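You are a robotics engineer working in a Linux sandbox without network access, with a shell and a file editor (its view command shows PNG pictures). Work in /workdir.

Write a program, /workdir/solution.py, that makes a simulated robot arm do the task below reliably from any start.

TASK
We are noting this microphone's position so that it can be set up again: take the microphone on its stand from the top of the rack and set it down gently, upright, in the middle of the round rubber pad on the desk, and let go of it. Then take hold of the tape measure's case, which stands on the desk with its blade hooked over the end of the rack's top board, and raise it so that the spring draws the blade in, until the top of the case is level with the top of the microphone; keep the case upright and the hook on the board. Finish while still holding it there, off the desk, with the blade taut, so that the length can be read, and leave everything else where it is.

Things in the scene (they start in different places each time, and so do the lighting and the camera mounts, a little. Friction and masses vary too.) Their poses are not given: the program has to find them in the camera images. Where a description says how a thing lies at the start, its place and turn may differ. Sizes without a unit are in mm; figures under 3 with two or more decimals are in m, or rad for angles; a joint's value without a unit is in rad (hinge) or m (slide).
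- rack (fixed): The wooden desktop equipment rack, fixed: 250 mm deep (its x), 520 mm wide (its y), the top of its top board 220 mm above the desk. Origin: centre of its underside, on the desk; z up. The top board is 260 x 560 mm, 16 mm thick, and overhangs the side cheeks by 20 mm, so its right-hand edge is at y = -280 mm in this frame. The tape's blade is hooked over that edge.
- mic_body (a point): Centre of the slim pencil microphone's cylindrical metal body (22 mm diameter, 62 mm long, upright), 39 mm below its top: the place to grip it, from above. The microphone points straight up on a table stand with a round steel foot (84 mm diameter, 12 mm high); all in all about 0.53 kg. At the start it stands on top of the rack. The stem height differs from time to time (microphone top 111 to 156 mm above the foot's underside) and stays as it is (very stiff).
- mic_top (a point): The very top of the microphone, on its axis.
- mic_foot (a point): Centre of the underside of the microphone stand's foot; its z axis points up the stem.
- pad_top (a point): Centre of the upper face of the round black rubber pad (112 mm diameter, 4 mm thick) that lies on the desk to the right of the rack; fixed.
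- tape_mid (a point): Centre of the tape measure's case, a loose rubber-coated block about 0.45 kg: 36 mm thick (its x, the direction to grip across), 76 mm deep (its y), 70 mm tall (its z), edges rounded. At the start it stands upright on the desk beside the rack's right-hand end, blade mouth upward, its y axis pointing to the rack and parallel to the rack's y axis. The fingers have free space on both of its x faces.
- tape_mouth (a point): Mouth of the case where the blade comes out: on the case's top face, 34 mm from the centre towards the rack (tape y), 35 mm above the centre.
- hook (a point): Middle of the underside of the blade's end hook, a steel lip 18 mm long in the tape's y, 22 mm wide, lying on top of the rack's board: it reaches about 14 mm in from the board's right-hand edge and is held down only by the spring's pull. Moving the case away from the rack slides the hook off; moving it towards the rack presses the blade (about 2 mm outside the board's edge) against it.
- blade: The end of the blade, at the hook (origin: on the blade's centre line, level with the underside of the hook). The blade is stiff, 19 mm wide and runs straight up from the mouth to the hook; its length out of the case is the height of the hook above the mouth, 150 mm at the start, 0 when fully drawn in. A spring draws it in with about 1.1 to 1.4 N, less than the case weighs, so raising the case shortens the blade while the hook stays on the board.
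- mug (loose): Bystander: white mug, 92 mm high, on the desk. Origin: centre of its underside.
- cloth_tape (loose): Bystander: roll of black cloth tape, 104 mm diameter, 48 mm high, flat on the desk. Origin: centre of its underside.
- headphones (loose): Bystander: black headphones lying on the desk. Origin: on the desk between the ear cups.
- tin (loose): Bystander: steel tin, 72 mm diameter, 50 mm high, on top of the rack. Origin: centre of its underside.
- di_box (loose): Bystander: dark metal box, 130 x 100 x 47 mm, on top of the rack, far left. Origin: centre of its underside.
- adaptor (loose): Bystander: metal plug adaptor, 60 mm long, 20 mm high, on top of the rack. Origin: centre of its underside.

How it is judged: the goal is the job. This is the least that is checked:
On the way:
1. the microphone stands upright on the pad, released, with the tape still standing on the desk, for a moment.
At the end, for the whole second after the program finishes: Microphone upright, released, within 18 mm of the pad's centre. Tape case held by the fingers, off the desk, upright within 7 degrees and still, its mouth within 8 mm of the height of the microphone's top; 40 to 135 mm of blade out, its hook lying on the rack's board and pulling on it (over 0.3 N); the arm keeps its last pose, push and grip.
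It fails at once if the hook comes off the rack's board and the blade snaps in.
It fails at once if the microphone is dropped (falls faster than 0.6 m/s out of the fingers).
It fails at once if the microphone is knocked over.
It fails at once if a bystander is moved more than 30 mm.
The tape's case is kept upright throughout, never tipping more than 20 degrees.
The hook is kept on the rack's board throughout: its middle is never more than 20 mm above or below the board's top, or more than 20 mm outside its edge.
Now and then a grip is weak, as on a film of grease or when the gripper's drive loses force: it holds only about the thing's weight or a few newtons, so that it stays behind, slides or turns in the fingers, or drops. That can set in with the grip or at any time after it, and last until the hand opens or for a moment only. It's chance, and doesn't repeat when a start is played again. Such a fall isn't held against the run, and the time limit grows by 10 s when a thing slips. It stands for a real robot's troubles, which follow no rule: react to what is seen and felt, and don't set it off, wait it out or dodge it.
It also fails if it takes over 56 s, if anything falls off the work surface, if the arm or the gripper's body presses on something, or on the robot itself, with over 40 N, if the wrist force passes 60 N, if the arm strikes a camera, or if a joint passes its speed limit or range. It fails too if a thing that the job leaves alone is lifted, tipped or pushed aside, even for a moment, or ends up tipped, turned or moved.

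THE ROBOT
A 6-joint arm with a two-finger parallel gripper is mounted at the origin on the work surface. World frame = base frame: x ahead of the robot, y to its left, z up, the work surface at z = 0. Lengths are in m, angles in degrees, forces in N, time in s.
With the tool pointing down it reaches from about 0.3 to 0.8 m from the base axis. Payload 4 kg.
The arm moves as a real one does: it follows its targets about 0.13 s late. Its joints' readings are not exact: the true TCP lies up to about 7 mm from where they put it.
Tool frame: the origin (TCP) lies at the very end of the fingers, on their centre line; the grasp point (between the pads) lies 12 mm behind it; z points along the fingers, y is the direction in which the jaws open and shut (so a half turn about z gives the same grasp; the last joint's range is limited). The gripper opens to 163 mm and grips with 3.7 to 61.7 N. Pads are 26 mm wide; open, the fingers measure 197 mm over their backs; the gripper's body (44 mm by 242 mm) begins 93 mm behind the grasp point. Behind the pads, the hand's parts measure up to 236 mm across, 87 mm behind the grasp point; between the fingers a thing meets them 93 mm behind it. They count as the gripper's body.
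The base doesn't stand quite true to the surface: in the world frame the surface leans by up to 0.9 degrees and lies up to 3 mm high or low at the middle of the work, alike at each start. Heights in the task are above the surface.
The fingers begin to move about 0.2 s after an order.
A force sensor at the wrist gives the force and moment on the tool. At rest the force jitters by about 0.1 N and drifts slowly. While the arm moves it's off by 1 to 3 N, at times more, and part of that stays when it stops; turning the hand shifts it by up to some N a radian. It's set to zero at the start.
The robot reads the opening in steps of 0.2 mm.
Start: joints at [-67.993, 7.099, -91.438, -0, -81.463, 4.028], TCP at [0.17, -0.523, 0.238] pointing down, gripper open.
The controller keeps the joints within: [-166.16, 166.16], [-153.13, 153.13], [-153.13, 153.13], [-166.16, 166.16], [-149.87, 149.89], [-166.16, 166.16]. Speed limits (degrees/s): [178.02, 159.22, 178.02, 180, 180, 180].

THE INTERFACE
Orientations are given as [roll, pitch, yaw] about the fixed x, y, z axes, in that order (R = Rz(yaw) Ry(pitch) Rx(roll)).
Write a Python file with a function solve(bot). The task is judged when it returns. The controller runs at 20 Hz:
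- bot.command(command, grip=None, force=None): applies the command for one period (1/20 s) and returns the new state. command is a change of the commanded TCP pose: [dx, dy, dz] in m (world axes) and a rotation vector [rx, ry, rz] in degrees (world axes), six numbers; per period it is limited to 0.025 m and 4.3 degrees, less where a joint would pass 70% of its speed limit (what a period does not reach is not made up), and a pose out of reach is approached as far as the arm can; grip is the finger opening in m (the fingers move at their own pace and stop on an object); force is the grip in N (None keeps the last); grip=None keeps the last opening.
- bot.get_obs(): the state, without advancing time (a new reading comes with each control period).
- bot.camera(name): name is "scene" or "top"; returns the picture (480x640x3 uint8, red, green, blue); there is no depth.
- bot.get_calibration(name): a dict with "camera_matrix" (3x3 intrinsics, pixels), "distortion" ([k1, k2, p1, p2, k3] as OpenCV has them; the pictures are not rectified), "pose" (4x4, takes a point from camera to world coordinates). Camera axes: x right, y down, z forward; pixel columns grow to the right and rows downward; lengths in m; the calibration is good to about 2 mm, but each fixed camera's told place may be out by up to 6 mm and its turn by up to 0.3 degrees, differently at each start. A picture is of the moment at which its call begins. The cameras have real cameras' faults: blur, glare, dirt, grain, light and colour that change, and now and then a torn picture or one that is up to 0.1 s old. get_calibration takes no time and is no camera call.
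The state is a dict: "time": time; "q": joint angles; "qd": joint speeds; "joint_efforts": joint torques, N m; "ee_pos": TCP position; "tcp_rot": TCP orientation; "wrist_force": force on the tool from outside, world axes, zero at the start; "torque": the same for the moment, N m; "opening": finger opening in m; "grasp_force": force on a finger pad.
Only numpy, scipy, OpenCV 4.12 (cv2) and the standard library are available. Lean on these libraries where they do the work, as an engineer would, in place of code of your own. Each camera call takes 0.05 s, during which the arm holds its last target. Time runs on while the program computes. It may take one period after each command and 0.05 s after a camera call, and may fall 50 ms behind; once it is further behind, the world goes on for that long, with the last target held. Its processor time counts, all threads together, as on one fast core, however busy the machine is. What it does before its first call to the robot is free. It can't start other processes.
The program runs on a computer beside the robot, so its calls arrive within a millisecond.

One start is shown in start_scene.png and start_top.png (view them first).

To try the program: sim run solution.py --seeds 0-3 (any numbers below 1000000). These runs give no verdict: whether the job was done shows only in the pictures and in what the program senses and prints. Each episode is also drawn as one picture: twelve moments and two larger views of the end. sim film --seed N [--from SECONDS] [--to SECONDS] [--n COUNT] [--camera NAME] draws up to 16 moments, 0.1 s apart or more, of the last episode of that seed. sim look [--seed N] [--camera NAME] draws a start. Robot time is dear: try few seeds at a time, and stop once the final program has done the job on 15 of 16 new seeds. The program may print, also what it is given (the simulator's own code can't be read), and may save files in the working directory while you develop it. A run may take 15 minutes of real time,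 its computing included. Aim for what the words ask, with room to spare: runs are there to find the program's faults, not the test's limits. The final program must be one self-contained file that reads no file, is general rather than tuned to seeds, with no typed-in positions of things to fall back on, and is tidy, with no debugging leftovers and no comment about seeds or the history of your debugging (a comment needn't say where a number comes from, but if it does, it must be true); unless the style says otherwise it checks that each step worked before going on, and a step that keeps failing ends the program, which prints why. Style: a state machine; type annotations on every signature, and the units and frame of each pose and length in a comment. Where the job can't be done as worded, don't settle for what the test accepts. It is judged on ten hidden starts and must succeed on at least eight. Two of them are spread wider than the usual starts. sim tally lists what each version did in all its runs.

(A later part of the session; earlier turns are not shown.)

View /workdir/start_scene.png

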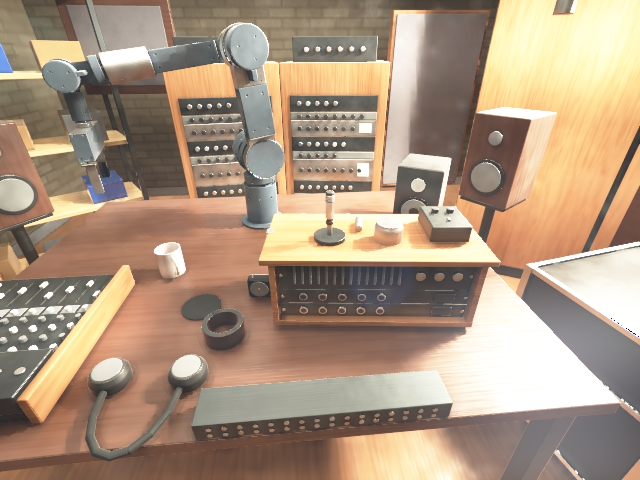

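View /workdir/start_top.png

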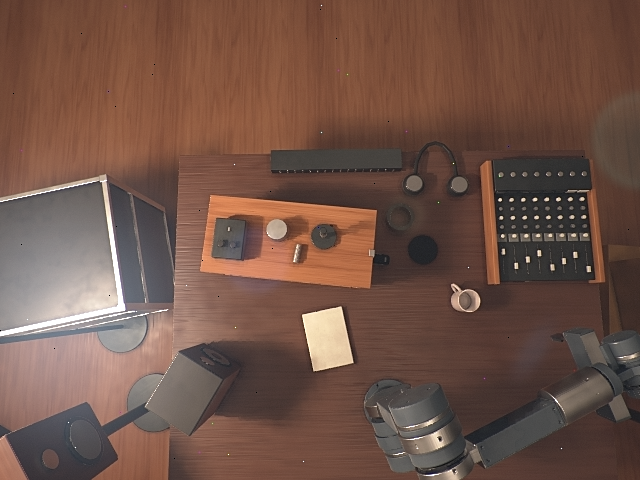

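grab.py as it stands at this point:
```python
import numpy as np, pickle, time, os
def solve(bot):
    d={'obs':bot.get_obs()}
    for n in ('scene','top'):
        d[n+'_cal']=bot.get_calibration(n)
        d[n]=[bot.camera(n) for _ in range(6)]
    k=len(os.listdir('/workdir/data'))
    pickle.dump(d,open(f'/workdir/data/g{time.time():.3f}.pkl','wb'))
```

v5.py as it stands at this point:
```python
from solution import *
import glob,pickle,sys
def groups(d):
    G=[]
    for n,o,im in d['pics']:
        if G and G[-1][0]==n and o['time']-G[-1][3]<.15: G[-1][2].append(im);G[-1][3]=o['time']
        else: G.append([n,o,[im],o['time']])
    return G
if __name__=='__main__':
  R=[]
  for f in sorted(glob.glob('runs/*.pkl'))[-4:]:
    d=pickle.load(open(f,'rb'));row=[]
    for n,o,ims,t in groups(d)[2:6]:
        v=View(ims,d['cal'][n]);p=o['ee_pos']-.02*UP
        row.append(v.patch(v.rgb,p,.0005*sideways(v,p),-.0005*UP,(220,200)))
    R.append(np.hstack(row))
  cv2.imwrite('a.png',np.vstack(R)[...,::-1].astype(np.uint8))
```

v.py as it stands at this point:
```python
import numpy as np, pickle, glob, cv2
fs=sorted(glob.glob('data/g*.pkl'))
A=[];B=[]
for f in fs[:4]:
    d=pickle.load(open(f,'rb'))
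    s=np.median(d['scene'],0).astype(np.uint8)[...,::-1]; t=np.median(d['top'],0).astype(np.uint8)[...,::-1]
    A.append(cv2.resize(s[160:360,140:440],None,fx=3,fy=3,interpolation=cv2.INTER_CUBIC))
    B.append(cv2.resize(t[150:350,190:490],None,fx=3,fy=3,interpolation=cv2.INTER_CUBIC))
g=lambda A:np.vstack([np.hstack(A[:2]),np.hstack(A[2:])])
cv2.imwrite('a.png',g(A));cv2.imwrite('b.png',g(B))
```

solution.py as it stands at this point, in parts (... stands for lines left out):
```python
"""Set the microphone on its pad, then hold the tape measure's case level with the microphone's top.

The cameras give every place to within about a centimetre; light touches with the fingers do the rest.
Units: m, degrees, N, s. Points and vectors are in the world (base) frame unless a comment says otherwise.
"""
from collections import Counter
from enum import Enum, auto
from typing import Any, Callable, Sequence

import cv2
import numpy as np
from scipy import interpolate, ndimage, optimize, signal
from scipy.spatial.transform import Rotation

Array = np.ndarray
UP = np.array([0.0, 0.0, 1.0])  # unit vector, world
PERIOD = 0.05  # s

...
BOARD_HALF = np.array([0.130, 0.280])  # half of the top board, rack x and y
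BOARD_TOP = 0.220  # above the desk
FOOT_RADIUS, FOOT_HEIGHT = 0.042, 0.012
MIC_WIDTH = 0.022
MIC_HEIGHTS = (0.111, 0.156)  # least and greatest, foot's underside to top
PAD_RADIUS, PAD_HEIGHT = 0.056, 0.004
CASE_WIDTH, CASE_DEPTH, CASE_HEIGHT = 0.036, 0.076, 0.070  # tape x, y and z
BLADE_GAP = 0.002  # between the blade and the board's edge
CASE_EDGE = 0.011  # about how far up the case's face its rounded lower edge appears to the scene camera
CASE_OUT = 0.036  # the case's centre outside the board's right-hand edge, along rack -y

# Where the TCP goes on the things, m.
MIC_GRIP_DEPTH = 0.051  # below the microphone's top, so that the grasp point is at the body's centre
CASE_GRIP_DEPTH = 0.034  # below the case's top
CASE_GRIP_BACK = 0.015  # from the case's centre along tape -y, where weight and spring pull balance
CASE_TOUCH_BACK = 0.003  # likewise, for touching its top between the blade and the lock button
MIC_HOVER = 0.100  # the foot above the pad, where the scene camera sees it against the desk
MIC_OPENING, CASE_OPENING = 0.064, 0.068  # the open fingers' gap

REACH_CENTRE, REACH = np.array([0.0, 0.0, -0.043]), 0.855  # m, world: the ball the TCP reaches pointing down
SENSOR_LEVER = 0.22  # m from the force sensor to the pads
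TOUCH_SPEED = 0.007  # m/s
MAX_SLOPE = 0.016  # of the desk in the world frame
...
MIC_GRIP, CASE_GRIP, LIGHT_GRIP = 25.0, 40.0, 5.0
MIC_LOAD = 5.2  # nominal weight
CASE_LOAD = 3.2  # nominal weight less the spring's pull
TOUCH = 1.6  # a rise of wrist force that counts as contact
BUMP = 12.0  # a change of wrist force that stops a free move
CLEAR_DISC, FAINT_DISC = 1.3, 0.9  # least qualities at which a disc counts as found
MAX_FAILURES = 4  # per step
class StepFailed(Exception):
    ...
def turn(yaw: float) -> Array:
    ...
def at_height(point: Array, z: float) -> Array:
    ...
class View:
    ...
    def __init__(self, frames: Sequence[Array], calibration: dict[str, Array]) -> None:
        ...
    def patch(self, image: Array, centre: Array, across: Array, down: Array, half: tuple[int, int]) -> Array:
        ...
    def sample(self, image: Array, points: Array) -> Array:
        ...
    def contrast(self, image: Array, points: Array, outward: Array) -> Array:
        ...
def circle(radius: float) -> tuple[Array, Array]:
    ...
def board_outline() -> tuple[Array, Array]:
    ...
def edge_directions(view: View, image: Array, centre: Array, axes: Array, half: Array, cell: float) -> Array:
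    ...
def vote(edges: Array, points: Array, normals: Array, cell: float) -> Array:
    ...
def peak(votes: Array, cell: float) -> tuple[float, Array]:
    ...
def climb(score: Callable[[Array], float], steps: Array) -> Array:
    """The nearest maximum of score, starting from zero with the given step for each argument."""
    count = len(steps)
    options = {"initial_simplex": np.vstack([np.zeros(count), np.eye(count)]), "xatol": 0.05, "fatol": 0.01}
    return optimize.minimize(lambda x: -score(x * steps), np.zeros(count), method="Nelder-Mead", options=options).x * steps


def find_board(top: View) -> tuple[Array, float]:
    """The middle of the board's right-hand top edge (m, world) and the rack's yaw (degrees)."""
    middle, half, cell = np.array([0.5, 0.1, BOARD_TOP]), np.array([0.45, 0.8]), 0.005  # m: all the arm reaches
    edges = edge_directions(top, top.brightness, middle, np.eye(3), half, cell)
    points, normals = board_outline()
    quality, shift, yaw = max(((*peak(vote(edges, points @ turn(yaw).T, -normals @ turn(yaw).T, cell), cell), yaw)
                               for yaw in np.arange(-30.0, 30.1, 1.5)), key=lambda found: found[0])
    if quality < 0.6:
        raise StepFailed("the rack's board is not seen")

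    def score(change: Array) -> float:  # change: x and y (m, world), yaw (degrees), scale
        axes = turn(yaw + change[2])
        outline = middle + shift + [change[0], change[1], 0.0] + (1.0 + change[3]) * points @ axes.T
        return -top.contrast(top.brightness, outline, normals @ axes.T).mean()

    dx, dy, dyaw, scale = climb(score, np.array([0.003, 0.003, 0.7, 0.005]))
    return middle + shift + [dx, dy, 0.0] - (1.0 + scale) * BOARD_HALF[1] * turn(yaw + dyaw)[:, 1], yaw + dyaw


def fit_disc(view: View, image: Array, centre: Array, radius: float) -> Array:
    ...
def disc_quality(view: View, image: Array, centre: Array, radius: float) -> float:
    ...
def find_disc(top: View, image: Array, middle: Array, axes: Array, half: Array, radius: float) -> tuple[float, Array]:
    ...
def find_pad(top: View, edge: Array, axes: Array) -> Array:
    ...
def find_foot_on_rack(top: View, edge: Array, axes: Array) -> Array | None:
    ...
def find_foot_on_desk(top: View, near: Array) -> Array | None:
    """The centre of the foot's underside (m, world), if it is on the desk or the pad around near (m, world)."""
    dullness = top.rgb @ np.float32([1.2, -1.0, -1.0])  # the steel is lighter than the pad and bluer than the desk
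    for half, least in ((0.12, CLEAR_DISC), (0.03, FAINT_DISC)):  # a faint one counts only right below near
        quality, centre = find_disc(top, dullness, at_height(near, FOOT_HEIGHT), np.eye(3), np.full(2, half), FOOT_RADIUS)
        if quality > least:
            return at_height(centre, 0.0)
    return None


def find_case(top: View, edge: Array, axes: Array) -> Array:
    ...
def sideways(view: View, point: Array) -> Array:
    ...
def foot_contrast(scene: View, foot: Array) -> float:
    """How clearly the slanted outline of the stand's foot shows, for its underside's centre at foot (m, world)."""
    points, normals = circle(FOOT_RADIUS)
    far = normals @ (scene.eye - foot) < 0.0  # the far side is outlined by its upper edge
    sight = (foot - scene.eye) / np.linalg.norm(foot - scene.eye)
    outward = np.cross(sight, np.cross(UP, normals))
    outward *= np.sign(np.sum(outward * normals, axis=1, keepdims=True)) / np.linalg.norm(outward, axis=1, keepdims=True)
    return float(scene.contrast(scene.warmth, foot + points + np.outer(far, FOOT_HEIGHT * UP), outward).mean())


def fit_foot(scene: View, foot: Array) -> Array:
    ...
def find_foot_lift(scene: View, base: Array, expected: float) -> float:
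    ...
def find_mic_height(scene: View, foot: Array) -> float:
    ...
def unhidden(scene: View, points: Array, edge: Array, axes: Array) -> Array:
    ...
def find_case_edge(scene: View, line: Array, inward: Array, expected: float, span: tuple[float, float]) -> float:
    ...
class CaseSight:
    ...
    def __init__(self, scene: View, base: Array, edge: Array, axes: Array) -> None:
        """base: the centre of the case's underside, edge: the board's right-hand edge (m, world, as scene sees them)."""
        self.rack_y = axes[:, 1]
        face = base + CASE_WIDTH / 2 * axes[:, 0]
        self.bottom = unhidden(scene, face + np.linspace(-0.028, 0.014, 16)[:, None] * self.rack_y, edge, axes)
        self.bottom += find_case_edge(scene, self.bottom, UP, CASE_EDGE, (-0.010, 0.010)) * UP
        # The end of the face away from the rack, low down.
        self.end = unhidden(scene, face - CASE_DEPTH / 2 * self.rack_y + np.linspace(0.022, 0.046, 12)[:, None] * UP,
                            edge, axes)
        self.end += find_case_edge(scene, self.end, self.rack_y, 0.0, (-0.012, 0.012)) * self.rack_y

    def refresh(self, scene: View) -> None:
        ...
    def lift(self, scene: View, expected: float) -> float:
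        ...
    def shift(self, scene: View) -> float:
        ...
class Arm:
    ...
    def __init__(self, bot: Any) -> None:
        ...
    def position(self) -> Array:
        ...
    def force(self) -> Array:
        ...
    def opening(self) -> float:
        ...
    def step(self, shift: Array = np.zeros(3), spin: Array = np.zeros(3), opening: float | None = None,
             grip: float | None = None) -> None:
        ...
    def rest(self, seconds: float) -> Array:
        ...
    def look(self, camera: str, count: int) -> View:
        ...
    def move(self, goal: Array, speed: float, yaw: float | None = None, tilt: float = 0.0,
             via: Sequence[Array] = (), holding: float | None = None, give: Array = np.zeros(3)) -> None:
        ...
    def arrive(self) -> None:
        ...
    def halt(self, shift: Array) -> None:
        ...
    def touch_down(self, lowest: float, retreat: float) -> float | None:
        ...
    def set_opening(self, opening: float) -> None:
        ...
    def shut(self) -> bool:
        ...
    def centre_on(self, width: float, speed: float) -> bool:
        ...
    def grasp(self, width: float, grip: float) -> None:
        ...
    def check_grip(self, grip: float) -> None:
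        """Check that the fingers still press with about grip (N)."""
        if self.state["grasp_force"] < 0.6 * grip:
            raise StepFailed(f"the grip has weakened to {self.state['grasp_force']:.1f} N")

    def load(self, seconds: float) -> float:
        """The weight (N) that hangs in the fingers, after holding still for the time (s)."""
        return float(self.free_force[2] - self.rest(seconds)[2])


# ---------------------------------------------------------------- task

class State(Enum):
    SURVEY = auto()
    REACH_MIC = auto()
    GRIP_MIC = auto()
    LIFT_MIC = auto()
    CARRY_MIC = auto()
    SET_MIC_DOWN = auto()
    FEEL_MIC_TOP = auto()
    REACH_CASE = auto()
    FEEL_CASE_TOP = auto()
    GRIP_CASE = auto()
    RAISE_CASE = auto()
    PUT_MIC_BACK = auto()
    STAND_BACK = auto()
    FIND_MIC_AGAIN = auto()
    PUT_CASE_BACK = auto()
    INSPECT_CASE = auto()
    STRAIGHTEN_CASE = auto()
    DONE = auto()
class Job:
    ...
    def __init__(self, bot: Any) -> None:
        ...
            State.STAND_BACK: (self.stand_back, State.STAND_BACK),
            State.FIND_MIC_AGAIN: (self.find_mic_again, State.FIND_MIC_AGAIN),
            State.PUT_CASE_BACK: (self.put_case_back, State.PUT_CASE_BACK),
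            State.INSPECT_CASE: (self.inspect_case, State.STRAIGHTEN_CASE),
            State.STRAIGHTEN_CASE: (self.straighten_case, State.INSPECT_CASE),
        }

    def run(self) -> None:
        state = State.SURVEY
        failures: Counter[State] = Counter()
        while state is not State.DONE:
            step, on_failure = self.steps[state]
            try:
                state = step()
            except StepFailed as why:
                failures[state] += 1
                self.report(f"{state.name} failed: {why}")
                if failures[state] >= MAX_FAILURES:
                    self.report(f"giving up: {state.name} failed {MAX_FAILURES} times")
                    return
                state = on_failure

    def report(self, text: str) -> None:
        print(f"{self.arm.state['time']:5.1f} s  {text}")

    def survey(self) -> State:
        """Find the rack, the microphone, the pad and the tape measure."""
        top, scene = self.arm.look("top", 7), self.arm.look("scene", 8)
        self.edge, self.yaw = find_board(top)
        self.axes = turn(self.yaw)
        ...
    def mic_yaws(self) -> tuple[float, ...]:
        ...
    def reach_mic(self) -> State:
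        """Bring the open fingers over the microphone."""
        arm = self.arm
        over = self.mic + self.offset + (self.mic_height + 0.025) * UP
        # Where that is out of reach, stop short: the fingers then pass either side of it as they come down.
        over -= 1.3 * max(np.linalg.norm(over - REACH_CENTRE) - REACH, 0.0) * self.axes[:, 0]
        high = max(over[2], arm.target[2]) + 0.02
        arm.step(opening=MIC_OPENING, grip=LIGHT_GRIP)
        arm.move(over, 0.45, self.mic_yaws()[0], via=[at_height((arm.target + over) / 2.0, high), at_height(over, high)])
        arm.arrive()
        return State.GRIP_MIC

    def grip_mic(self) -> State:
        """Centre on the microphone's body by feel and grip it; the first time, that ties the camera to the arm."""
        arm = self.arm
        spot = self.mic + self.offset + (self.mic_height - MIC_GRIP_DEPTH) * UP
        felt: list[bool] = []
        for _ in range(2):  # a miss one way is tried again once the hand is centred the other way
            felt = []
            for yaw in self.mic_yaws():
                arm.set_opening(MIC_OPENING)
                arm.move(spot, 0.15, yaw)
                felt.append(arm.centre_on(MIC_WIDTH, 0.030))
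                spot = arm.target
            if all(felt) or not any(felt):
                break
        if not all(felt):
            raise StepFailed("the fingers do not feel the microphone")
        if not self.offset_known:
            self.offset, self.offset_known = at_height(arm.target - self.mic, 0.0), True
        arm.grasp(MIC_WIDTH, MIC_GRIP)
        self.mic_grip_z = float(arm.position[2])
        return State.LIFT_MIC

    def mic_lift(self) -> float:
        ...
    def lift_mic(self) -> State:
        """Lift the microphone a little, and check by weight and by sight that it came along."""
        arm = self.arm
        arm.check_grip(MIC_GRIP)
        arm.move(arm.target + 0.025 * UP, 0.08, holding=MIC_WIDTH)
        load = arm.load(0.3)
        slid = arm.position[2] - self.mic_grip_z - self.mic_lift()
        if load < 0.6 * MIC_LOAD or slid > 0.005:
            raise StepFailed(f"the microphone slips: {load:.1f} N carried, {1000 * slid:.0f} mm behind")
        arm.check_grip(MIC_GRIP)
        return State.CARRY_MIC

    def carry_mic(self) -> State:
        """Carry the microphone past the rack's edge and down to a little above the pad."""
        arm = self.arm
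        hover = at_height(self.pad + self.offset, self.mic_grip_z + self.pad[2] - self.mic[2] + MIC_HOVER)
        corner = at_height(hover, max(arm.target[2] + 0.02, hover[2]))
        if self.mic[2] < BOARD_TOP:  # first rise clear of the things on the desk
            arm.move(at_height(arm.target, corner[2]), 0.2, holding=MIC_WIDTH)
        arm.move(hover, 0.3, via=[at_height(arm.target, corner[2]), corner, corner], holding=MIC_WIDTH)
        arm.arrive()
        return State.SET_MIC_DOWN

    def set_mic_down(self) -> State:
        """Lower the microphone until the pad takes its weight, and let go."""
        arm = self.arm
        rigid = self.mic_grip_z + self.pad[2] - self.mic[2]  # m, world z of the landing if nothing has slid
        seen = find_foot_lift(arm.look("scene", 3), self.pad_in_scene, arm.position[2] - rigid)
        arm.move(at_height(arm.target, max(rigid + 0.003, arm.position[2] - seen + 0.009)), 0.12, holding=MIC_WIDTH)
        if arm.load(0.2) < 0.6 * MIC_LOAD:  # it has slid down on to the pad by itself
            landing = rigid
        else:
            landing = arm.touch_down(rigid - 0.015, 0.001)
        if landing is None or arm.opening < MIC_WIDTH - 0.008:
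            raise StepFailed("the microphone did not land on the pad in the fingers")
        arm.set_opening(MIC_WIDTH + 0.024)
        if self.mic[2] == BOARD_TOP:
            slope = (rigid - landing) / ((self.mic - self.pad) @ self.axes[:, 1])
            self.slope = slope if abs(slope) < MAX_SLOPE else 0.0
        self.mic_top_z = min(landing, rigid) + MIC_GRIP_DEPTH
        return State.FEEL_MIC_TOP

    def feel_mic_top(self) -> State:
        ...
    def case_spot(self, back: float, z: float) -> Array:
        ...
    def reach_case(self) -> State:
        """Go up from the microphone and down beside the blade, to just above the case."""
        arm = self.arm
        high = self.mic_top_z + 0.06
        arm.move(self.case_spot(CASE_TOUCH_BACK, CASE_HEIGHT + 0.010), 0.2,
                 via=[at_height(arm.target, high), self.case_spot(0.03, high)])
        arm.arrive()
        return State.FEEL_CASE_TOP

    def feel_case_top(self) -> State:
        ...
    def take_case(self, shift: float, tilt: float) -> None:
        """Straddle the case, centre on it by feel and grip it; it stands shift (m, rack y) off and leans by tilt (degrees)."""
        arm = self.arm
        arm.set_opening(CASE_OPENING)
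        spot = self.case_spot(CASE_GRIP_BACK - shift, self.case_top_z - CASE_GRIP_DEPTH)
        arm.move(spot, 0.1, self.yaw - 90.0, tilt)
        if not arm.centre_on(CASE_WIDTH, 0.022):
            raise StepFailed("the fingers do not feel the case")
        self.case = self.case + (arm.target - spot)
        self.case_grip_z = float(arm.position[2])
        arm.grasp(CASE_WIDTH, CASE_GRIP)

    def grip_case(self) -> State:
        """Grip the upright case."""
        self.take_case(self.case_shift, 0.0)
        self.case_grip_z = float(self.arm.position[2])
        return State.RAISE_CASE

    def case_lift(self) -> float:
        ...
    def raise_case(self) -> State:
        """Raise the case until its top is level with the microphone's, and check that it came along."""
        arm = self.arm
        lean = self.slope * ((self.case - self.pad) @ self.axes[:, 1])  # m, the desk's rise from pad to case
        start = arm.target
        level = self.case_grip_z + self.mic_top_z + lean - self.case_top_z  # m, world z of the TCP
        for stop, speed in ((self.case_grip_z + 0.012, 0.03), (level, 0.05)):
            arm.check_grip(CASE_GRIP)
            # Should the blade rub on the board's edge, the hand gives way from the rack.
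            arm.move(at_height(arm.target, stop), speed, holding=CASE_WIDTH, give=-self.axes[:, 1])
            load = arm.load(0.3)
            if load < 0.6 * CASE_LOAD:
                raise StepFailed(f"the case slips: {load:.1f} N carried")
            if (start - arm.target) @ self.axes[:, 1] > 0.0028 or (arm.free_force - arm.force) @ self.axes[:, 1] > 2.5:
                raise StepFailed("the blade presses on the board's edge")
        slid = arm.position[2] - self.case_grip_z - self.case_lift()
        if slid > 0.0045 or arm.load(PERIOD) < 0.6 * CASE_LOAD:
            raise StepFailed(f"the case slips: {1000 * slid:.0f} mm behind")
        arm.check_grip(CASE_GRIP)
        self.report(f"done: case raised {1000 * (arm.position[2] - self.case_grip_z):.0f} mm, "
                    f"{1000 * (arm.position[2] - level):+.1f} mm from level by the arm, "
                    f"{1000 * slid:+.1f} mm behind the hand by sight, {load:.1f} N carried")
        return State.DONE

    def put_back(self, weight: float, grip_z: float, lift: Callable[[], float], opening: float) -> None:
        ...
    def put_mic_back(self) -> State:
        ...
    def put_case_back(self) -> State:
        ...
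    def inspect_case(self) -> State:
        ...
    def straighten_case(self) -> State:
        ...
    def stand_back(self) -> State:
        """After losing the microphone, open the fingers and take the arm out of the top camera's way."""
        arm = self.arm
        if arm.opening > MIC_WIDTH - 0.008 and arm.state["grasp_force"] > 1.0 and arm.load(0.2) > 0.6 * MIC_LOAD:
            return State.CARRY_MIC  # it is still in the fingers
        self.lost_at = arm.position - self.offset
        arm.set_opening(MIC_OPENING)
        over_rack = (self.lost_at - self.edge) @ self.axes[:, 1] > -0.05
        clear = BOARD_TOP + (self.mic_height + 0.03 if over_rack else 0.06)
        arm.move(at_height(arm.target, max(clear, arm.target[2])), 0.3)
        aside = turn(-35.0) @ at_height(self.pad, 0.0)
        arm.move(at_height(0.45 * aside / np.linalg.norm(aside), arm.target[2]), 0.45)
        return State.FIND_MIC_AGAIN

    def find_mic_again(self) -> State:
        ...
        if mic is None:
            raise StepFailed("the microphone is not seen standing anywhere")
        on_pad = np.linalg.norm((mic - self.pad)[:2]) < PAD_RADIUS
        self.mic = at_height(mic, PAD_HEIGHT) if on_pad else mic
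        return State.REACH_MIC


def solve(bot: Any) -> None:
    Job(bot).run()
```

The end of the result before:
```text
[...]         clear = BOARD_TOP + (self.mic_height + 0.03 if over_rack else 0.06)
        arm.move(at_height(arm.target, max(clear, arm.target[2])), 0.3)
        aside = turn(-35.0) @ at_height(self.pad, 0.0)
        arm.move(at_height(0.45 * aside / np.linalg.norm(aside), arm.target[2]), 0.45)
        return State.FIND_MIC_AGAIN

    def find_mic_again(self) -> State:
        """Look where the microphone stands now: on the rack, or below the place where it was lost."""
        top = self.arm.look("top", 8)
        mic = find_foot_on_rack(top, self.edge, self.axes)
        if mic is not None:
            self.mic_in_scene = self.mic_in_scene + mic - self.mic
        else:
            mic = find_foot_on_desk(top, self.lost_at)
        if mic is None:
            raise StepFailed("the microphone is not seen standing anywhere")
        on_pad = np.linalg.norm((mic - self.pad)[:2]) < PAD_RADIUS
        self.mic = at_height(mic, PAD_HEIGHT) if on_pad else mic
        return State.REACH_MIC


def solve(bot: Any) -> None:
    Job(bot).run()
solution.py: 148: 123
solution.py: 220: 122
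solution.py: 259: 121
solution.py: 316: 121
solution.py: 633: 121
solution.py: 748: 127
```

```bash
cd /workdir; python3 - <<'E'
s=open('solution.py').read()
def rep(a,b):
    global s
    assert a in s,a
    s=s.replace(a,b)
rep('''    return optimize.minimize(lambda x: -score(x * steps), np.zeros(count), method="Nelder-Mead", options=options).x * steps''','''    result = optimize.minimize(lambda x: -score(x * steps), np.zeros(count), method="Nelder-Mead", options=options)
    return result.x * steps''')
rep('''    for half, least in ((0.12, CLEAR_DISC), (0.03, FAINT_DISC)):  # a faint one counts only right below near
        quality, centre = find_disc(top, dullness, at_height(near, FOOT_HEIGHT), np''','''    middle = at_height(near, FOOT_HEIGHT)
    for half, least in ((0.12, CLEAR_DISC), (0.03, FAINT_DISC)):  # m; a faint one counts only right below near
        quality, centre = find_disc(top, dullness, middle, np''')
rep('''    outward *= np.sign(np.sum(outward * normals, axis=1, keepdims=True)) / np.linalg.norm(outward, axis=1, keepdims=True)''','''    outward *= (np.sign(np.sum(outward * normals, axis=1)) / np.linalg.norm(outward, axis=1))[:, None]''')
rep("base: the centre of the case's underside, edge: the board's right-hand edge (m, world, as scene sees them).","base: centre of the case's underside; edge: the board's right-hand edge (m, world, as scene sees them).")
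rep('''        arm.move(over, 0.45, self.mic_yaws()[0], via=[at_height((arm.target + over) / 2.0, high), at_height(over, high)])''','''        via = [at_height((arm.target + over) / 2.0, high), at_height(over, high)]
        arm.move(over, 0.45, self.mic_yaws()[0], via=via)''')
rep("Straddle the case, centre on it by feel and grip it; it stands shift (m, rack y) off and leans by tilt (degrees).","Centre on the case by feel and grip it; it stands shift (m, rack y) off and leans by tilt (degrees).")
rep('''        self.case_grip_z = float(arm.position[2])
        arm.grasp(CASE_WIDTH, CASE_GRIP)
''','''        arm.grasp(CASE_WIDTH, CASE_GRIP)
        self.case_grip_z = float(arm.position[2])
''')
rep("        self.case_grip_z = float(self.arm.position[2])\n","")
rep('self.state["grasp_force"] < 0.6 * grip','self.state["grasp_force"] < 0.8 * grip')
rep("# m: all the arm reaches","# m, world: the search")
rep("where weight and spring pull balance","where weight and spring pull about balance")
rep("The cameras give every place to within about a centimetre; light touches with the fingers do the rest.","The cameras give the places roughly; light touches with the fingers centre the grips and measure the heights.")
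rep("import numpy as np\nfrom scipy","import numpy as np\nfrom scipy")
rep('''class State(Enum):
''','''class State(Enum):
    """The steps of the job in order, then those that recover from a slip."""

''')
rep('''    def run(self) -> None:
''','''    def run(self) -> None:
        """Step through the states until the job is done or one of them has failed too often."""
''')
rep('''    def report(self, text: str) -> None:
''','''    def report(self, text: str) -> None:
        """Print the text with the time (s)."""
''')
rep('''def solve(bot: Any) -> None:
''','''def solve(bot: Any) -> None:
    """Do the whole job with the robot."""
''')
rep("        high = max(over[2], arm.target[2]) + 0.02\n","        high = max(over[2], arm.target[2]) + 0.02  # m, world z\n")
rep("        high = self.mic_top_z + 0.06\n","        high = self.mic_top_z + 0.06  # m, world z\n")
rep("(self.mic_height + 0.025) * UP\n","(self.mic_height + 0.025) * UP  # TCP, m, world\n")
rep("(self.mic_height - MIC_GRIP_DEPTH) * UP\n","(self.mic_height - MIC_GRIP_DEPTH) * UP  # TCP, m, world\n")
rep("        hover = at_height(","        # TCP, m, world: over the pad, and higher still for the bend in the path.\n        hover = at_height(")
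rep("self.case_top_z - CASE_GRIP_DEPTH)\n","self.case_top_z - CASE_GRIP_DEPTH)  # TCP, m, world\n")
rep("        start = arm.target\n        level","        start = arm.target  # TCP, m, world\n        level")
rep("if over_rack else 0.06)\n","if over_rack else 0.06)  # m, world z\n")
rep("@ at_height(self.pad, 0.0)\n","@ at_height(self.pad, 0.0)  # m, world: a direction to the right of the pad\n")
rep("self.mic_grip_z - self.mic_lift()\n","self.mic_grip_z - self.mic_lift()  # m down the fingers\n")
rep("self.case_grip_z - self.case_lift()\n","self.case_grip_z - self.case_lift()  # m down the fingers\n")
rep("self.pad_in_scene, arm.position[2] - rigid)\n","self.pad_in_scene, arm.position[2] - rigid)  # m over the pad\n")
open('solution.py','w').write(s)
E
awk 'length>120{print FNR": "length}' solution.py; sed -n 272,590p solution.py; sim run solution.py --seeds 2000-2007
```

```text
    """The foot's height (m) above base (m, world, as scene sees it); it may hang lower than expected (m)."""
    lifts = np.arange(max(expected - MIC_GRIP_DEPTH, -0.004), expected + 0.010, 0.001)
    across = sideways(scene, base)
    scores = [max(foot_contrast(scene, base + lift * UP + side * across) for side in (-0.003, 0.0, 0.003))
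              for lift in lifts]
    return float(lifts[np.argmax(scores)])


def find_mic_height(scene: View, foot: Array) -> float:
    """The microphone's height (m): its bright body between two dark ends, above foot (m, world, as scene sees it)."""
    strip = scene.patch(scene.brightness, foot + 0.085 * UP, 0.001 * sideways(scene, foot), 0.001 * UP, (10, 85))
    below_top = np.arange(81, -2, -1)  # mm
    body = ndimage.gaussian_filter1d(np.float32((below_top > 6) & (below_top < 73)), 1.5)
    fit = cv2.matchTemplate(strip, np.tile(body[:, None], (1, 11)), cv2.TM_CCOEFF_NORMED).max(axis=1)
    heights = (np.arange(len(fit)) + below_top[0]) / 1000.0
    fit[(heights < MIC_HEIGHTS[0] - 0.005) | (heights > MIC_HEIGHTS[1] + 0.005)] = -1.0
    return float(np.clip(heights[fit.argmax()], *MIC_HEIGHTS))


def unhidden(scene: View, points: Array, edge: Array, axes: Array) -> Array:
    """Those points (m, world) beside the rack that it does not hide; edge is its right-hand edge (m, world)."""
    start, eye = (points - edge) @ axes, (scene.eye - edge) @ axes  # m from edge, rack axes
    at_front = start + (eye - start) * ((BOARD_HALF[0] - start[:, :1]) / (eye[0] - start[:, :1]))
    return points[at_front[:, 1] < 0.0]


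def find_case_edge(scene: View, line: Array, inward: Array, expected: float, span: tuple[float, float]) -> float:
    """How far (m) along inward (unit vector, world) the case begins, from line (m, world, as scene sees it).

    The search covers span (m) around the expected distance (m). Where the edge is hidden the expected distance is
    returned, which leaves the checks to the force sensor.
    """
    if len(line) < 4:
        return expected
    distances = expected + np.arange(span[0] - 0.006, span[1] + 0.006, 0.0005)  # m
    red, rest = (np.log(scene.sample(image, line + distances[:, None, None] * inward).mean(axis=1) + 10.0)
                 for image in (scene.rgb[..., 0], scene.rgb[..., 1:].mean(axis=2)))
    darkening = -ndimage.gaussian_filter1d(red - 0.6 * rest, 5.0, order=1)  # from wood to rubber, little by shadow
    edges = distances[signal.find_peaks(darkening, height=0.6 * darkening.max())[0]]
    return float(min(edges, key=lambda distance: abs(distance - expected), default=expected))


class CaseSight:
    """Follows two edges of the case's front face in the scene camera, from where it stood at the start."""

    def __init__(self, scene: View, base: Array, edge: Array, axes: Array) -> None:
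        """base: centre of the case's underside; edge: the board's right-hand edge (m, world, as scene sees them)."""
        self.rack_y = axes[:, 1]
        face = base + CASE_WIDTH / 2 * axes[:, 0]
        self.bottom = unhidden(scene, face + np.linspace(-0.028, 0.014, 16)[:, None] * self.rack_y, edge, axes)
        self.bottom += find_case_edge(scene, self.bottom, UP, CASE_EDGE, (-0.010, 0.010)) * UP
        # The end of the face away from the rack, low down.
        self.end = unhidden(scene, face - CASE_DEPTH / 2 * self.rack_y + np.linspace(0.022, 0.046, 12)[:, None] * UP,
                            edge, axes)
        self.end += find_case_edge(scene, self.end, self.rack_y, 0.0, (-0.012, 0.012)) * self.rack_y

    def refresh(self, scene: View) -> None:
        """Average in another look at the case standing on the desk."""
        self.bottom += find_case_edge(scene, self.bottom, UP, 0.0, (-0.005, 0.005)) / 2.0 * UP

    def lift(self, scene: View, expected: float) -> float:
        """The case's height (m) above the desk; it may hang lower than expected (m)."""
        return find_case_edge(scene, self.bottom, UP, expected, (-min(expected + 0.005, CASE_GRIP_DEPTH), 0.010))

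    def shift(self, scene: View) -> float:
        """How far (m) the standing case has moved along rack y."""
        return find_case_edge(scene, self.end, self.rack_y, 0.0, (-0.010, 0.022))


# ---------------------------------------------------------------- arm

class Arm:
    """Smooth and force-guarded moves with the tool pointing down."""

    def __init__(self, bot: Any) -> None:
        self.bot = bot
        self.state = bot.get_obs()
        self.target = self.position.copy()  # commanded TCP, m, world
        self.attitude = Rotation.from_euler("xyz", self.state["tcp_rot"], degrees=True)  # commanded, tool to world
        self.free_force = np.zeros(3)  # N, world: the reading just before the fingers last closed

    @property
    def position(self) -> Array:
        """The TCP as the joints read it, m, world."""
        return self.state["ee_pos"]

    @property
    def force(self) -> Array:
        """The force on the tool, N, world."""
        return self.state["wrist_force"]

    @property
    def opening(self) -> float:
        """The gap between the fingers, m."""
        return self.state["opening"]

    def step(self, shift: Array = np.zeros(3), spin: Array = np.zeros(3), opening: float | None = None,
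             grip: float | None = None) -> None:
        """One period: shift (m) and spin (rotation vector, degrees) in world axes; opening in m, grip in N."""
        self.state = self.bot.command(np.concatenate([shift, spin]), grip=opening, force=grip)
        self.target = self.target + shift
        self.attitude = Rotation.from_rotvec(spin, degrees=True) * self.attitude

    def rest(self, seconds: float) -> Array:
        """Hold still; returns the mean force (N, world) over the last 0.2 s or less."""
        forces = []
        for _ in range(round(seconds / PERIOD)):
            self.step()
            forces.append(self.force)
        return np.mean(forces[-4:], axis=0)

    def look(self, camera: str, count: int) -> View:
        """The camera's view, from count frames."""
        return View([self.bot.camera(camera) for _ in range(count)], self.bot.get_calibration(camera))

    def move(self, goal: Array, speed: float, yaw: float | None = None, tilt: float = 0.0,
             via: Sequence[Array] = (), holding: float | None = None, give: Array = np.zeros(3)) -> None:
        """Go to goal at up to speed (m/s), curving towards the via points (m, world) and turning to yaw (degrees).

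        With a yaw, the fingers also tilt (degrees) about the jaw axis, their tips towards tool -x.
        Stops if the hand meets something, or if a thing of the width holding (m) leaves the fingers.
        Yields by a few millimetres to a push along give (unit vector, world).
        """
        curve = interpolate.BPoly(np.array([self.target, *via, goal])[:, None], [0.0, 1.0])(np.linspace(0.0, 1.0, 60))
        run = np.append(0.0, np.cumsum(np.linalg.norm(np.diff(curve, axis=0), axis=1) + 1e-9))  # m along the curve
        spin = np.zeros(3)
        if yaw is not None:
            wanted = Rotation.from_euler("xyz", [180.0, tilt, yaw], degrees=True)
            spin = (wanted * self.attitude.inv()).as_rotvec(degrees=True)
        cruise = max(run[-1] / speed, np.linalg.norm(spin) / 80.0)  # s
        ramp = min(0.15 + 0.6 * speed + np.linalg.norm(spin) / 600.0, max(cruise, 0.2))  # s
        periods = int(np.ceil((max(cruise, ramp) + ramp) / PERIOD))
        shares = signal.windows.tukey(periods + 2, min(1.0, 2.0 * ramp / (periods * PERIOD)))[1:-1]
        shares /= shares.sum()
        path = interpolate.interp1d(run / run[-1], curve, axis=0)(np.minimum(np.cumsum(shares), 1.0))
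        start = self.force
        given = 0.0  # m
        for point, share in zip(path, shares):
            given = min(given + 0.0001 * max((self.force - self.free_force) @ give - 1.5, 0.0), 0.003)
            self.step(point + given * give - self.target, share * spin)
            push = np.linalg.norm(self.force - start)
            if push > BUMP and np.linalg.norm(self.force) > np.linalg.norm(start):
                self.halt(0.005 * (self.force - start) / push)
                raise StepFailed("the hand ran into something")
            if holding is not None and self.opening < holding - 0.008:
                self.halt(np.zeros(3))
                raise StepFailed("it has slipped out of the fingers")

    def arrive(self) -> None:
        """Let the arm catch up, and make up any way that the controller's limits cut off."""
        goal = self.target
        for _ in range(3):
            self.rest(0.2)
            if np.linalg.norm(self.position - goal) < 0.003:
                return
            self.rest(0.2)
            self.target = self.position.copy()
            self.move(goal, 0.1)
        raise StepFailed("the arm cannot reach its goal")

    def halt(self, shift: Array) -> None:
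        """Stop at once where the TCP is now, plus shift (m, world)."""
        goal = self.position + shift
        for _ in range(4):
            self.step(np.clip(goal - self.target, -0.014, 0.014))

    def touch_down(self, lowest: float, retreat: float) -> float | None:
        """Sink slowly until contact, then draw back by retreat (m).

        Returns the TCP's world height (m) at the contact, or None if it gets to world height lowest (m) without one.
        """
        recent = [self.rest(0.2)[2]] * 12
        while self.target[2] > lowest:
            self.step(-TOUCH_SPEED * PERIOD * UP)
            if self.force[2] - np.median(recent[-12:]) > TOUCH:
                height = float(self.position[2])
                self.step((height + retreat - self.target[2]) * UP)
                self.rest(0.15)
                return height
            recent.append(self.force[2])
        return None

    def set_opening(self, opening: float) -> None:
        """Open or close the fingers to opening (m) and wait for them."""
        for _ in range(30):
            self.step(opening=opening)
            if abs(self.opening - opening) < 0.003:
                return
        raise StepFailed("the fingers do not reach their opening")

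    def shut(self) -> bool:
        """Shut the fingers lightly; False if something is between them."""
        for _ in range(16):
            self.step(opening=0.0, grip=LIGHT_GRIP)
            if self.opening < 0.003:
                return True
        return False

    def centre_on(self, width: float, speed: float) -> bool:
        """Close at speed (m/s) until a finger feels a thing of the width (m), then centre on it. False if none."""
        jaw = self.attitude.apply([0.0, 1.0, 0.0]) * [1.0, 1.0, 0.0]  # unit vector, world
        self.free_force = self.rest(0.2)
        pushes = []  # N along the jaw, from the moment, which is less noisy than the force
        order = self.opening  # m
        while self.opening > width - 0.005 and len(pushes) < 80:
            order = max(order - speed * PERIOD, 0.0)
            self.step(opening=order, grip=LIGHT_GRIP)
            pushes.append(np.cross(UP, self.state["torque"]) @ jaw / SENSOR_LEVER)
            push = pushes[-1] - np.median(pushes[-12:]) if len(pushes) > 4 else 0.0
            if abs(push) > 0.35 or self.state["grasp_force"] > 1.5:
                gap = max(self.opening - width, 0.0) / 2.0  # m by which the thing is off centre
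                for _ in range(2):
                    self.step(np.sign(push) * gap / 2.0 * jaw)
                return True
        return False

    def grasp(self, width: float, grip: float) -> None:
        """Close gently on a thing of the width (m), squeeze it with grip (N) and check that it is held."""
        order = self.opening - 0.004  # m
        for _ in range(30):
            if self.opening < width + 0.001:
                break
            order = max(order - 0.040 * PERIOD, 0.0)
            self.step(opening=order)
        for _ in range(12):
            self.step(opening=0.0, grip=grip)
            if self.state["grasp_force"] > 0.8 * grip:
                break
        self.rest(0.15)
        if abs(self.opening - width) > 0.004:
            raise StepFailed("the fingers closed beside the thing")

    def check_grip(self, grip: float) -> None:
        """Check that the fingers still press with about grip (N)."""
        if self.state["grasp_force"] < 0.8 * grip:
            raise StepFailed(f"the grip has weakened to {self.state['grasp_force']:.1f} N")

    def load(self, seconds: float) -> float:
        """The weight (N) that hangs in the fingers, after holding still for the time (s)."""
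        return float(self.free_force[2] - self.rest(seconds)[2])


# ---------------------------------------------------------------- task

class State(Enum):
    """The steps of the job in order, then those that recover from a slip."""

    SURVEY = auto()
    REACH_MIC = auto()
    GRIP_MIC = auto()
    LIFT_MIC = auto()
    CARRY_MIC = auto()
    SET_MIC_DOWN = auto()
    FEEL_MIC_TOP = auto()
    REACH_CASE = auto()
    FEEL_CASE_TOP = auto()
    GRIP_CASE = auto()
    RAISE_CASE = auto()
    PUT_MIC_BACK = auto()
    STAND_BACK = auto()
    FIND_MIC_AGAIN = auto()
    PUT_CASE_BACK = auto()
    INSPECT_CASE = auto()
    STRAIGHTEN_CASE = auto()
    DONE = auto()


class Job:
    """The state machine: one method per state, which returns the next state or raises StepFailed."""

    # Places as the top camera sees them: m, world.
    edge: Array  # middle of the board's right-hand top edge
    mic: Array  # centre of the foot's underside, where it last stood
    pad: Array  # centre of the pad's upper face
    case: Array  # centre of the case's underside
    lost_at: Array  # the TCP when the microphone was lost
    # Places as the scene camera sees them: m, world.
    mic_in_scene: Array
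    pad_in_scene: Array
    case_sight: CaseSight
    # Heights of the TCP as the joints read it: m, world z.
    mic_grip_z: float  # gripping the microphone where it last stood
    mic_top_z: float  # at the top of the microphone on the pad
    case_top_z: float  # at the top of the case on the desk
    case_grip_z: float  # gripping the case on the desk

    yaw: float  # of the rack, degrees, world
    axes: Array  # rack to world
    mic_height: float  # m, from the picture

    def __init__(self, bot: Any) -> None:
        self.arm = Arm(bot)
        self.offset = np.zeros(3)  # m, world: add to a place the top camera sees to get the arm's reading of it
        self.offset_known = False
        self.case_shift = 0.0  # m along rack y, from where the case stood at the start
        self.slope = 0.0  # rise of the desk per length from the pad towards the rack
        # For each state: what it does, and where to go on when that fails.
        self.steps: dict[State, tuple[Callable[[], State], State]] = {
            State.SURVEY: (self.survey, State.SURVEY),
            State.REACH_MIC: (self.reach_mic, State.STAND_BACK),
            State.GRIP_MIC: (self.grip_mic, State.STAND_BACK),
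            State.LIFT_MIC: (self.lift_mic, State.PUT_MIC_BACK),
            State.CARRY_MIC: (self.carry_mic, State.STAND_BACK),
            State.SET_MIC_DOWN: (self.set_mic_down, State.STAND_BACK),
            State.FEEL_MIC_TOP: (self.feel_mic_top, State.STAND_BACK),
            State.REACH_CASE: (self.reach_case, State.REACH_CASE),
            State.FEEL_CASE_TOP: (self.feel_case_top, State.FEEL_CASE_TOP),
            State.GRIP_CASE: (self.grip_case, State.INSPECT_CASE),
            State.RAISE_CASE: (self.raise_case, State.PUT_CASE_BACK),
            State.PUT_MIC_BACK: (self.put_mic_back, State.STAND_BACK),
            State.STAND_BACK: (self.stand_back, State.STAND_BACK),
            State.FIND_MIC_AGAIN: (self.find_mic_again, State.FIND_MIC_AGAIN),
            State.PUT_CASE_BACK: (self.put_case_back, State.PUT_CASE_BACK),
            State.INSPECT_CASE: (self.inspect_case, State.STRAIGHTEN_CASE),
            State.STRAIGHTEN_CASE: (self.straighten_case, State.INSPECT_CASE),
        }

    def run(self) -> None:
        """Step through the states until the job is done or one of them has failed too often."""
seed 2000: ran (32.52 s, 0.32 s of it while the program computed)
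  peaks (forces smoothed over 0.04 s; joint_speed as a share of its limit): {'wrist_N': 12.47, 'joint_speed': 0.42}
  printed:
      0.0 s  rack, pad, tape measure and microphone found; it looks 125 mm tall
     20.9 s  the microphone stands on the pad, its top at z = 126 mm
     31.2 s  done: case raised 59 mm, -1.4 mm from level by the arm, -0.0 mm behind the hand by sight, 3.5 N carried
seed 2001: ran (34.07 s, 0.37 s of it while the program computed)
  peaks (forces smoothed over 0.04 s; joint_speed as a share of its limit): {'wrist_N': 10.83, 'joint_speed': 0.42}
  printed:
      0.0 s  rack, pad, tape measure and microphone found; it looks 121 mm tall
     22.3 s  the microphone stands on the pad, its top at z = 120 mm
     32.8 s  done: case raised 56 mm, +1.1 mm from level by the arm, -1.5 mm behind the hand by sight, 3.9 N carried
seed 2002: stopped at 25.47 s: the force at the wrist passed 60 N (25.47 s, 0.89 s of it while the program computed)
  peaks (forces smoothed over 0.04 s; joint_speed as a share of its limit): {'wrist_N': 60.96, 'joint_speed': 0.42}
  printed:
      0.0 s  SURVEY failed: the tape measure is not seen
      0.0 s  SURVEY failed: the tape measure is not seen
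      0.0 s  rack, pad, tape measure and microphone found; it looks 116 mm tall
     24.0 s  the microphone stands on the pad, its top at z = 115 mm
seed 2003: ran (33.8 s, 0.45 s of it while the program computed)
  peaks (forces smoothed over 0.04 s; joint_speed as a share of its limit): {'wrist_N': 7.62, 'joint_speed': 0.42}
  printed:
      0.0 s  rack, pad, tape measure and microphone found; it looks 126 mm tall
     21.8 s  the microphone stands on the pad, its top at z = 127 mm
     32.5 s  done: case raised 63 mm, +0.9 mm from level by the arm, -1.0 mm behind the hand by sight, 2.9 N carried
seed 2004: ran (32.48 s, 0.33 s of it while the program computed)
  peaks (forces smoothed over 0.04 s; joint_speed as a share of its limit): {'wrist_N': 10.34, 'joint_speed': 0.42}
  printed:
      0.0 s  rack, pad, tape measure and microphone found; it looks 147 mm tall
     20.5 s  the microphone stands on the pad, its top at z = 147 mm
     31.2 s  done: case raised 80 mm, -1.6 mm from level by the arm, -0.5 mm behind the hand by sight, 3.1 N carried
seed 2005: ran (31.83 s, 0.33 s of it while the program computed)
  peaks (forces smoothed over 0.04 s; joint_speed as a share of its limit): {'wrist_N': 11.37, 'joint_speed': 0.42}
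  printed:
      0.0 s  rack, pad, tape measure and microphone found; it looks 140 mm tall
     20.3 s  the microphone stands on the pad, its top at z = 140 mm
     30.5 s  done: case raised 73 mm, -1.6 mm from level by the arm, -0.0 mm behind the hand by sight, 3.3 N carried
seed 2006: ran (34.08 s, 0.42 s of it while the program computed)
  peaks (forces smoothed over 0.04 s; joint_speed as a share of its limit): {'wrist_N': 12.26, 'joint_speed': 0.42}
  printed:
      0.0 s  rack, pad, tape measure and microphone found; it looks 111 mm tall
     22.8 s  the microphone stands on the pad, its top at z = 110 mm
     32.8 s  done: case raised 45 mm, +0.8 mm from level by the arm, -2.5 mm behind the hand by sight, 3.8 N carried
seed 2007: ran (31.92 s, 0.38 s of it while the program computed)
  peaks (forces smoothed over 0.04 s; joint_speed as a share of its limit): {'wrist_N': 8.7, 'joint_speed': 0.42}
  printed:
      0.0 s  rack, pad, tape measure and microphone found; it looks 122 mm tall
     20.7 s  the microphone stands on the pad, its top at z = 123 mm
     30.6 s  done: case raised 55 mm, -1.5 mm from level by the arm, -2.0 mm behind the hand by sight, 3.4 N carried
seed 2000 drawn, picture: /workdir/pics/film_61_2000.png
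seed 2001 drawn, picture: /workdir/pics/film_61_2001.png
seed 2002 drawn, picture: /workdir/pics/film_61_2002.png
seed 2003 drawn, picture: /workdir/pics/film_61_2003.png
seed 2004 drawn, picture: /workdir/pics/film_61_2004.png
seed 2005 drawn, picture: /workdir/pics/film_61_2005.png
seed 2006 drawn, picture: /workdir/pics/film_61_2006.png
seed 2007 drawn, picture: /workdir/pics/film_61_2007.png
8 run
```

View /workdir/pics/film_61_2002.png

```bash
cd /workdir; sed -i 's/range(6)/range(8)/' grab.py; sim run grab.py --seeds 2002; cat > v10.py <<'E'
from v5 import *
d=pickle.load(open(sorted(glob.glob('data/g*.pkl'))[-1],'rb'));t=View(d['top'],d['top_cal']);s=View(d['scene'],d['scene_cal'])
e,y=find_board(t);print(e,y)
cv2.imwrite('a.png',np.hstack([t.patch(t.rgb,e,np.array([0,-.0007,0]),np.array([-.0007,0,0]),(450,350)),s.patch(s.rgb,e-.1*UP,np.array([0,.0007,0]),-.0007*UP,(450,350))])[...,::-1].astype(np.uint8))
E
python3 v10.py
```

View /workdir/a.png

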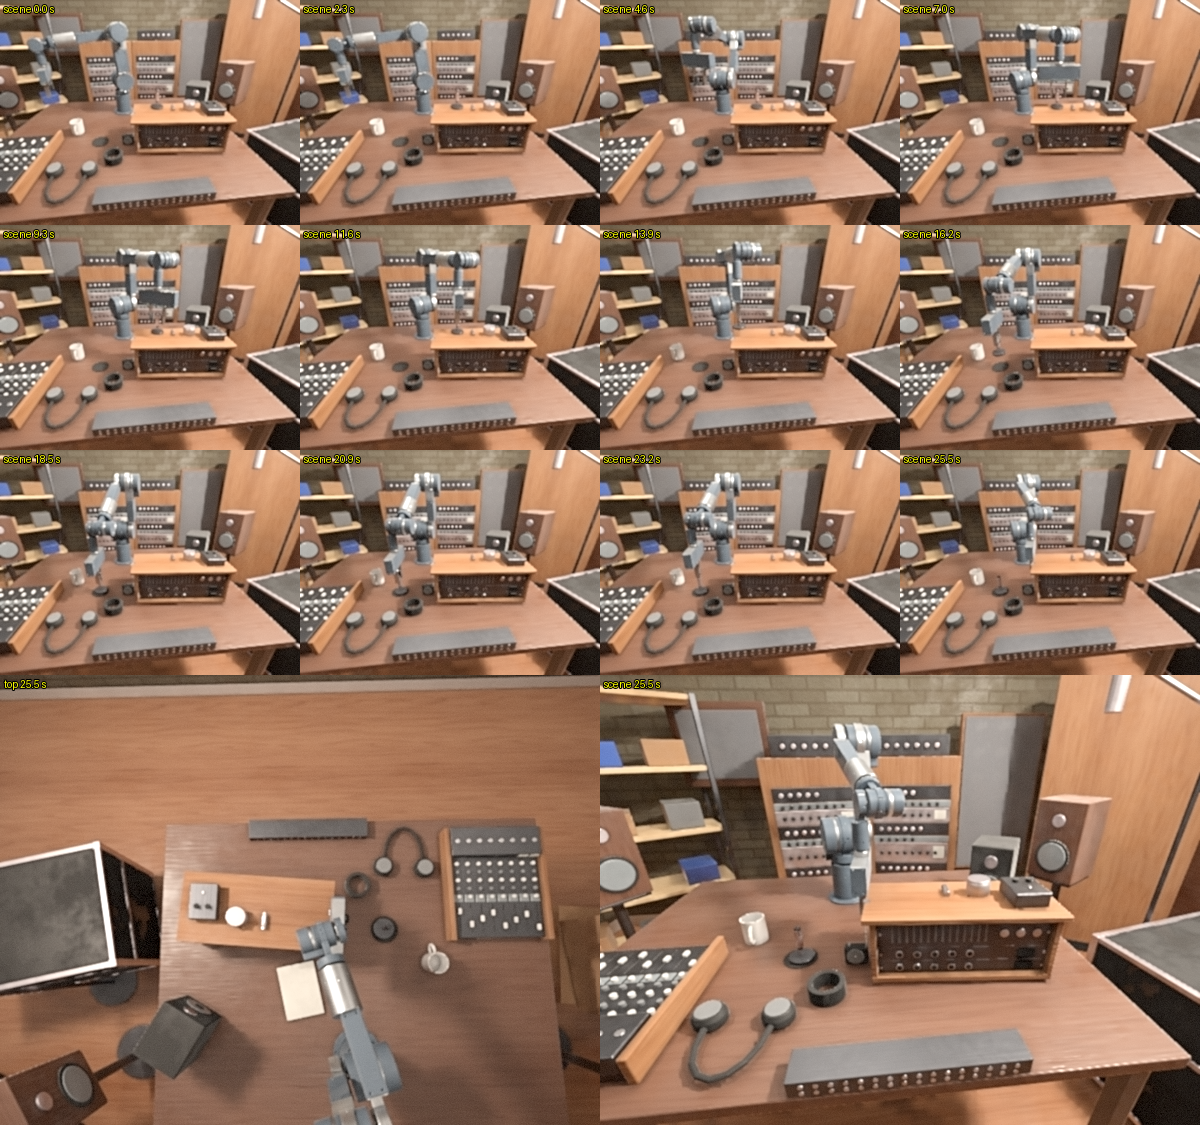

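```text
seed 2002: ran (2.1 s)
  peaks (forces smoothed over 0.04 s; joint_speed as a share of its limit): {'wrist_N': 0.03, 'joint_speed': 0.0}
1 run
[0.52704652 0.17135466 0.22      ] -4.082127205844066
```

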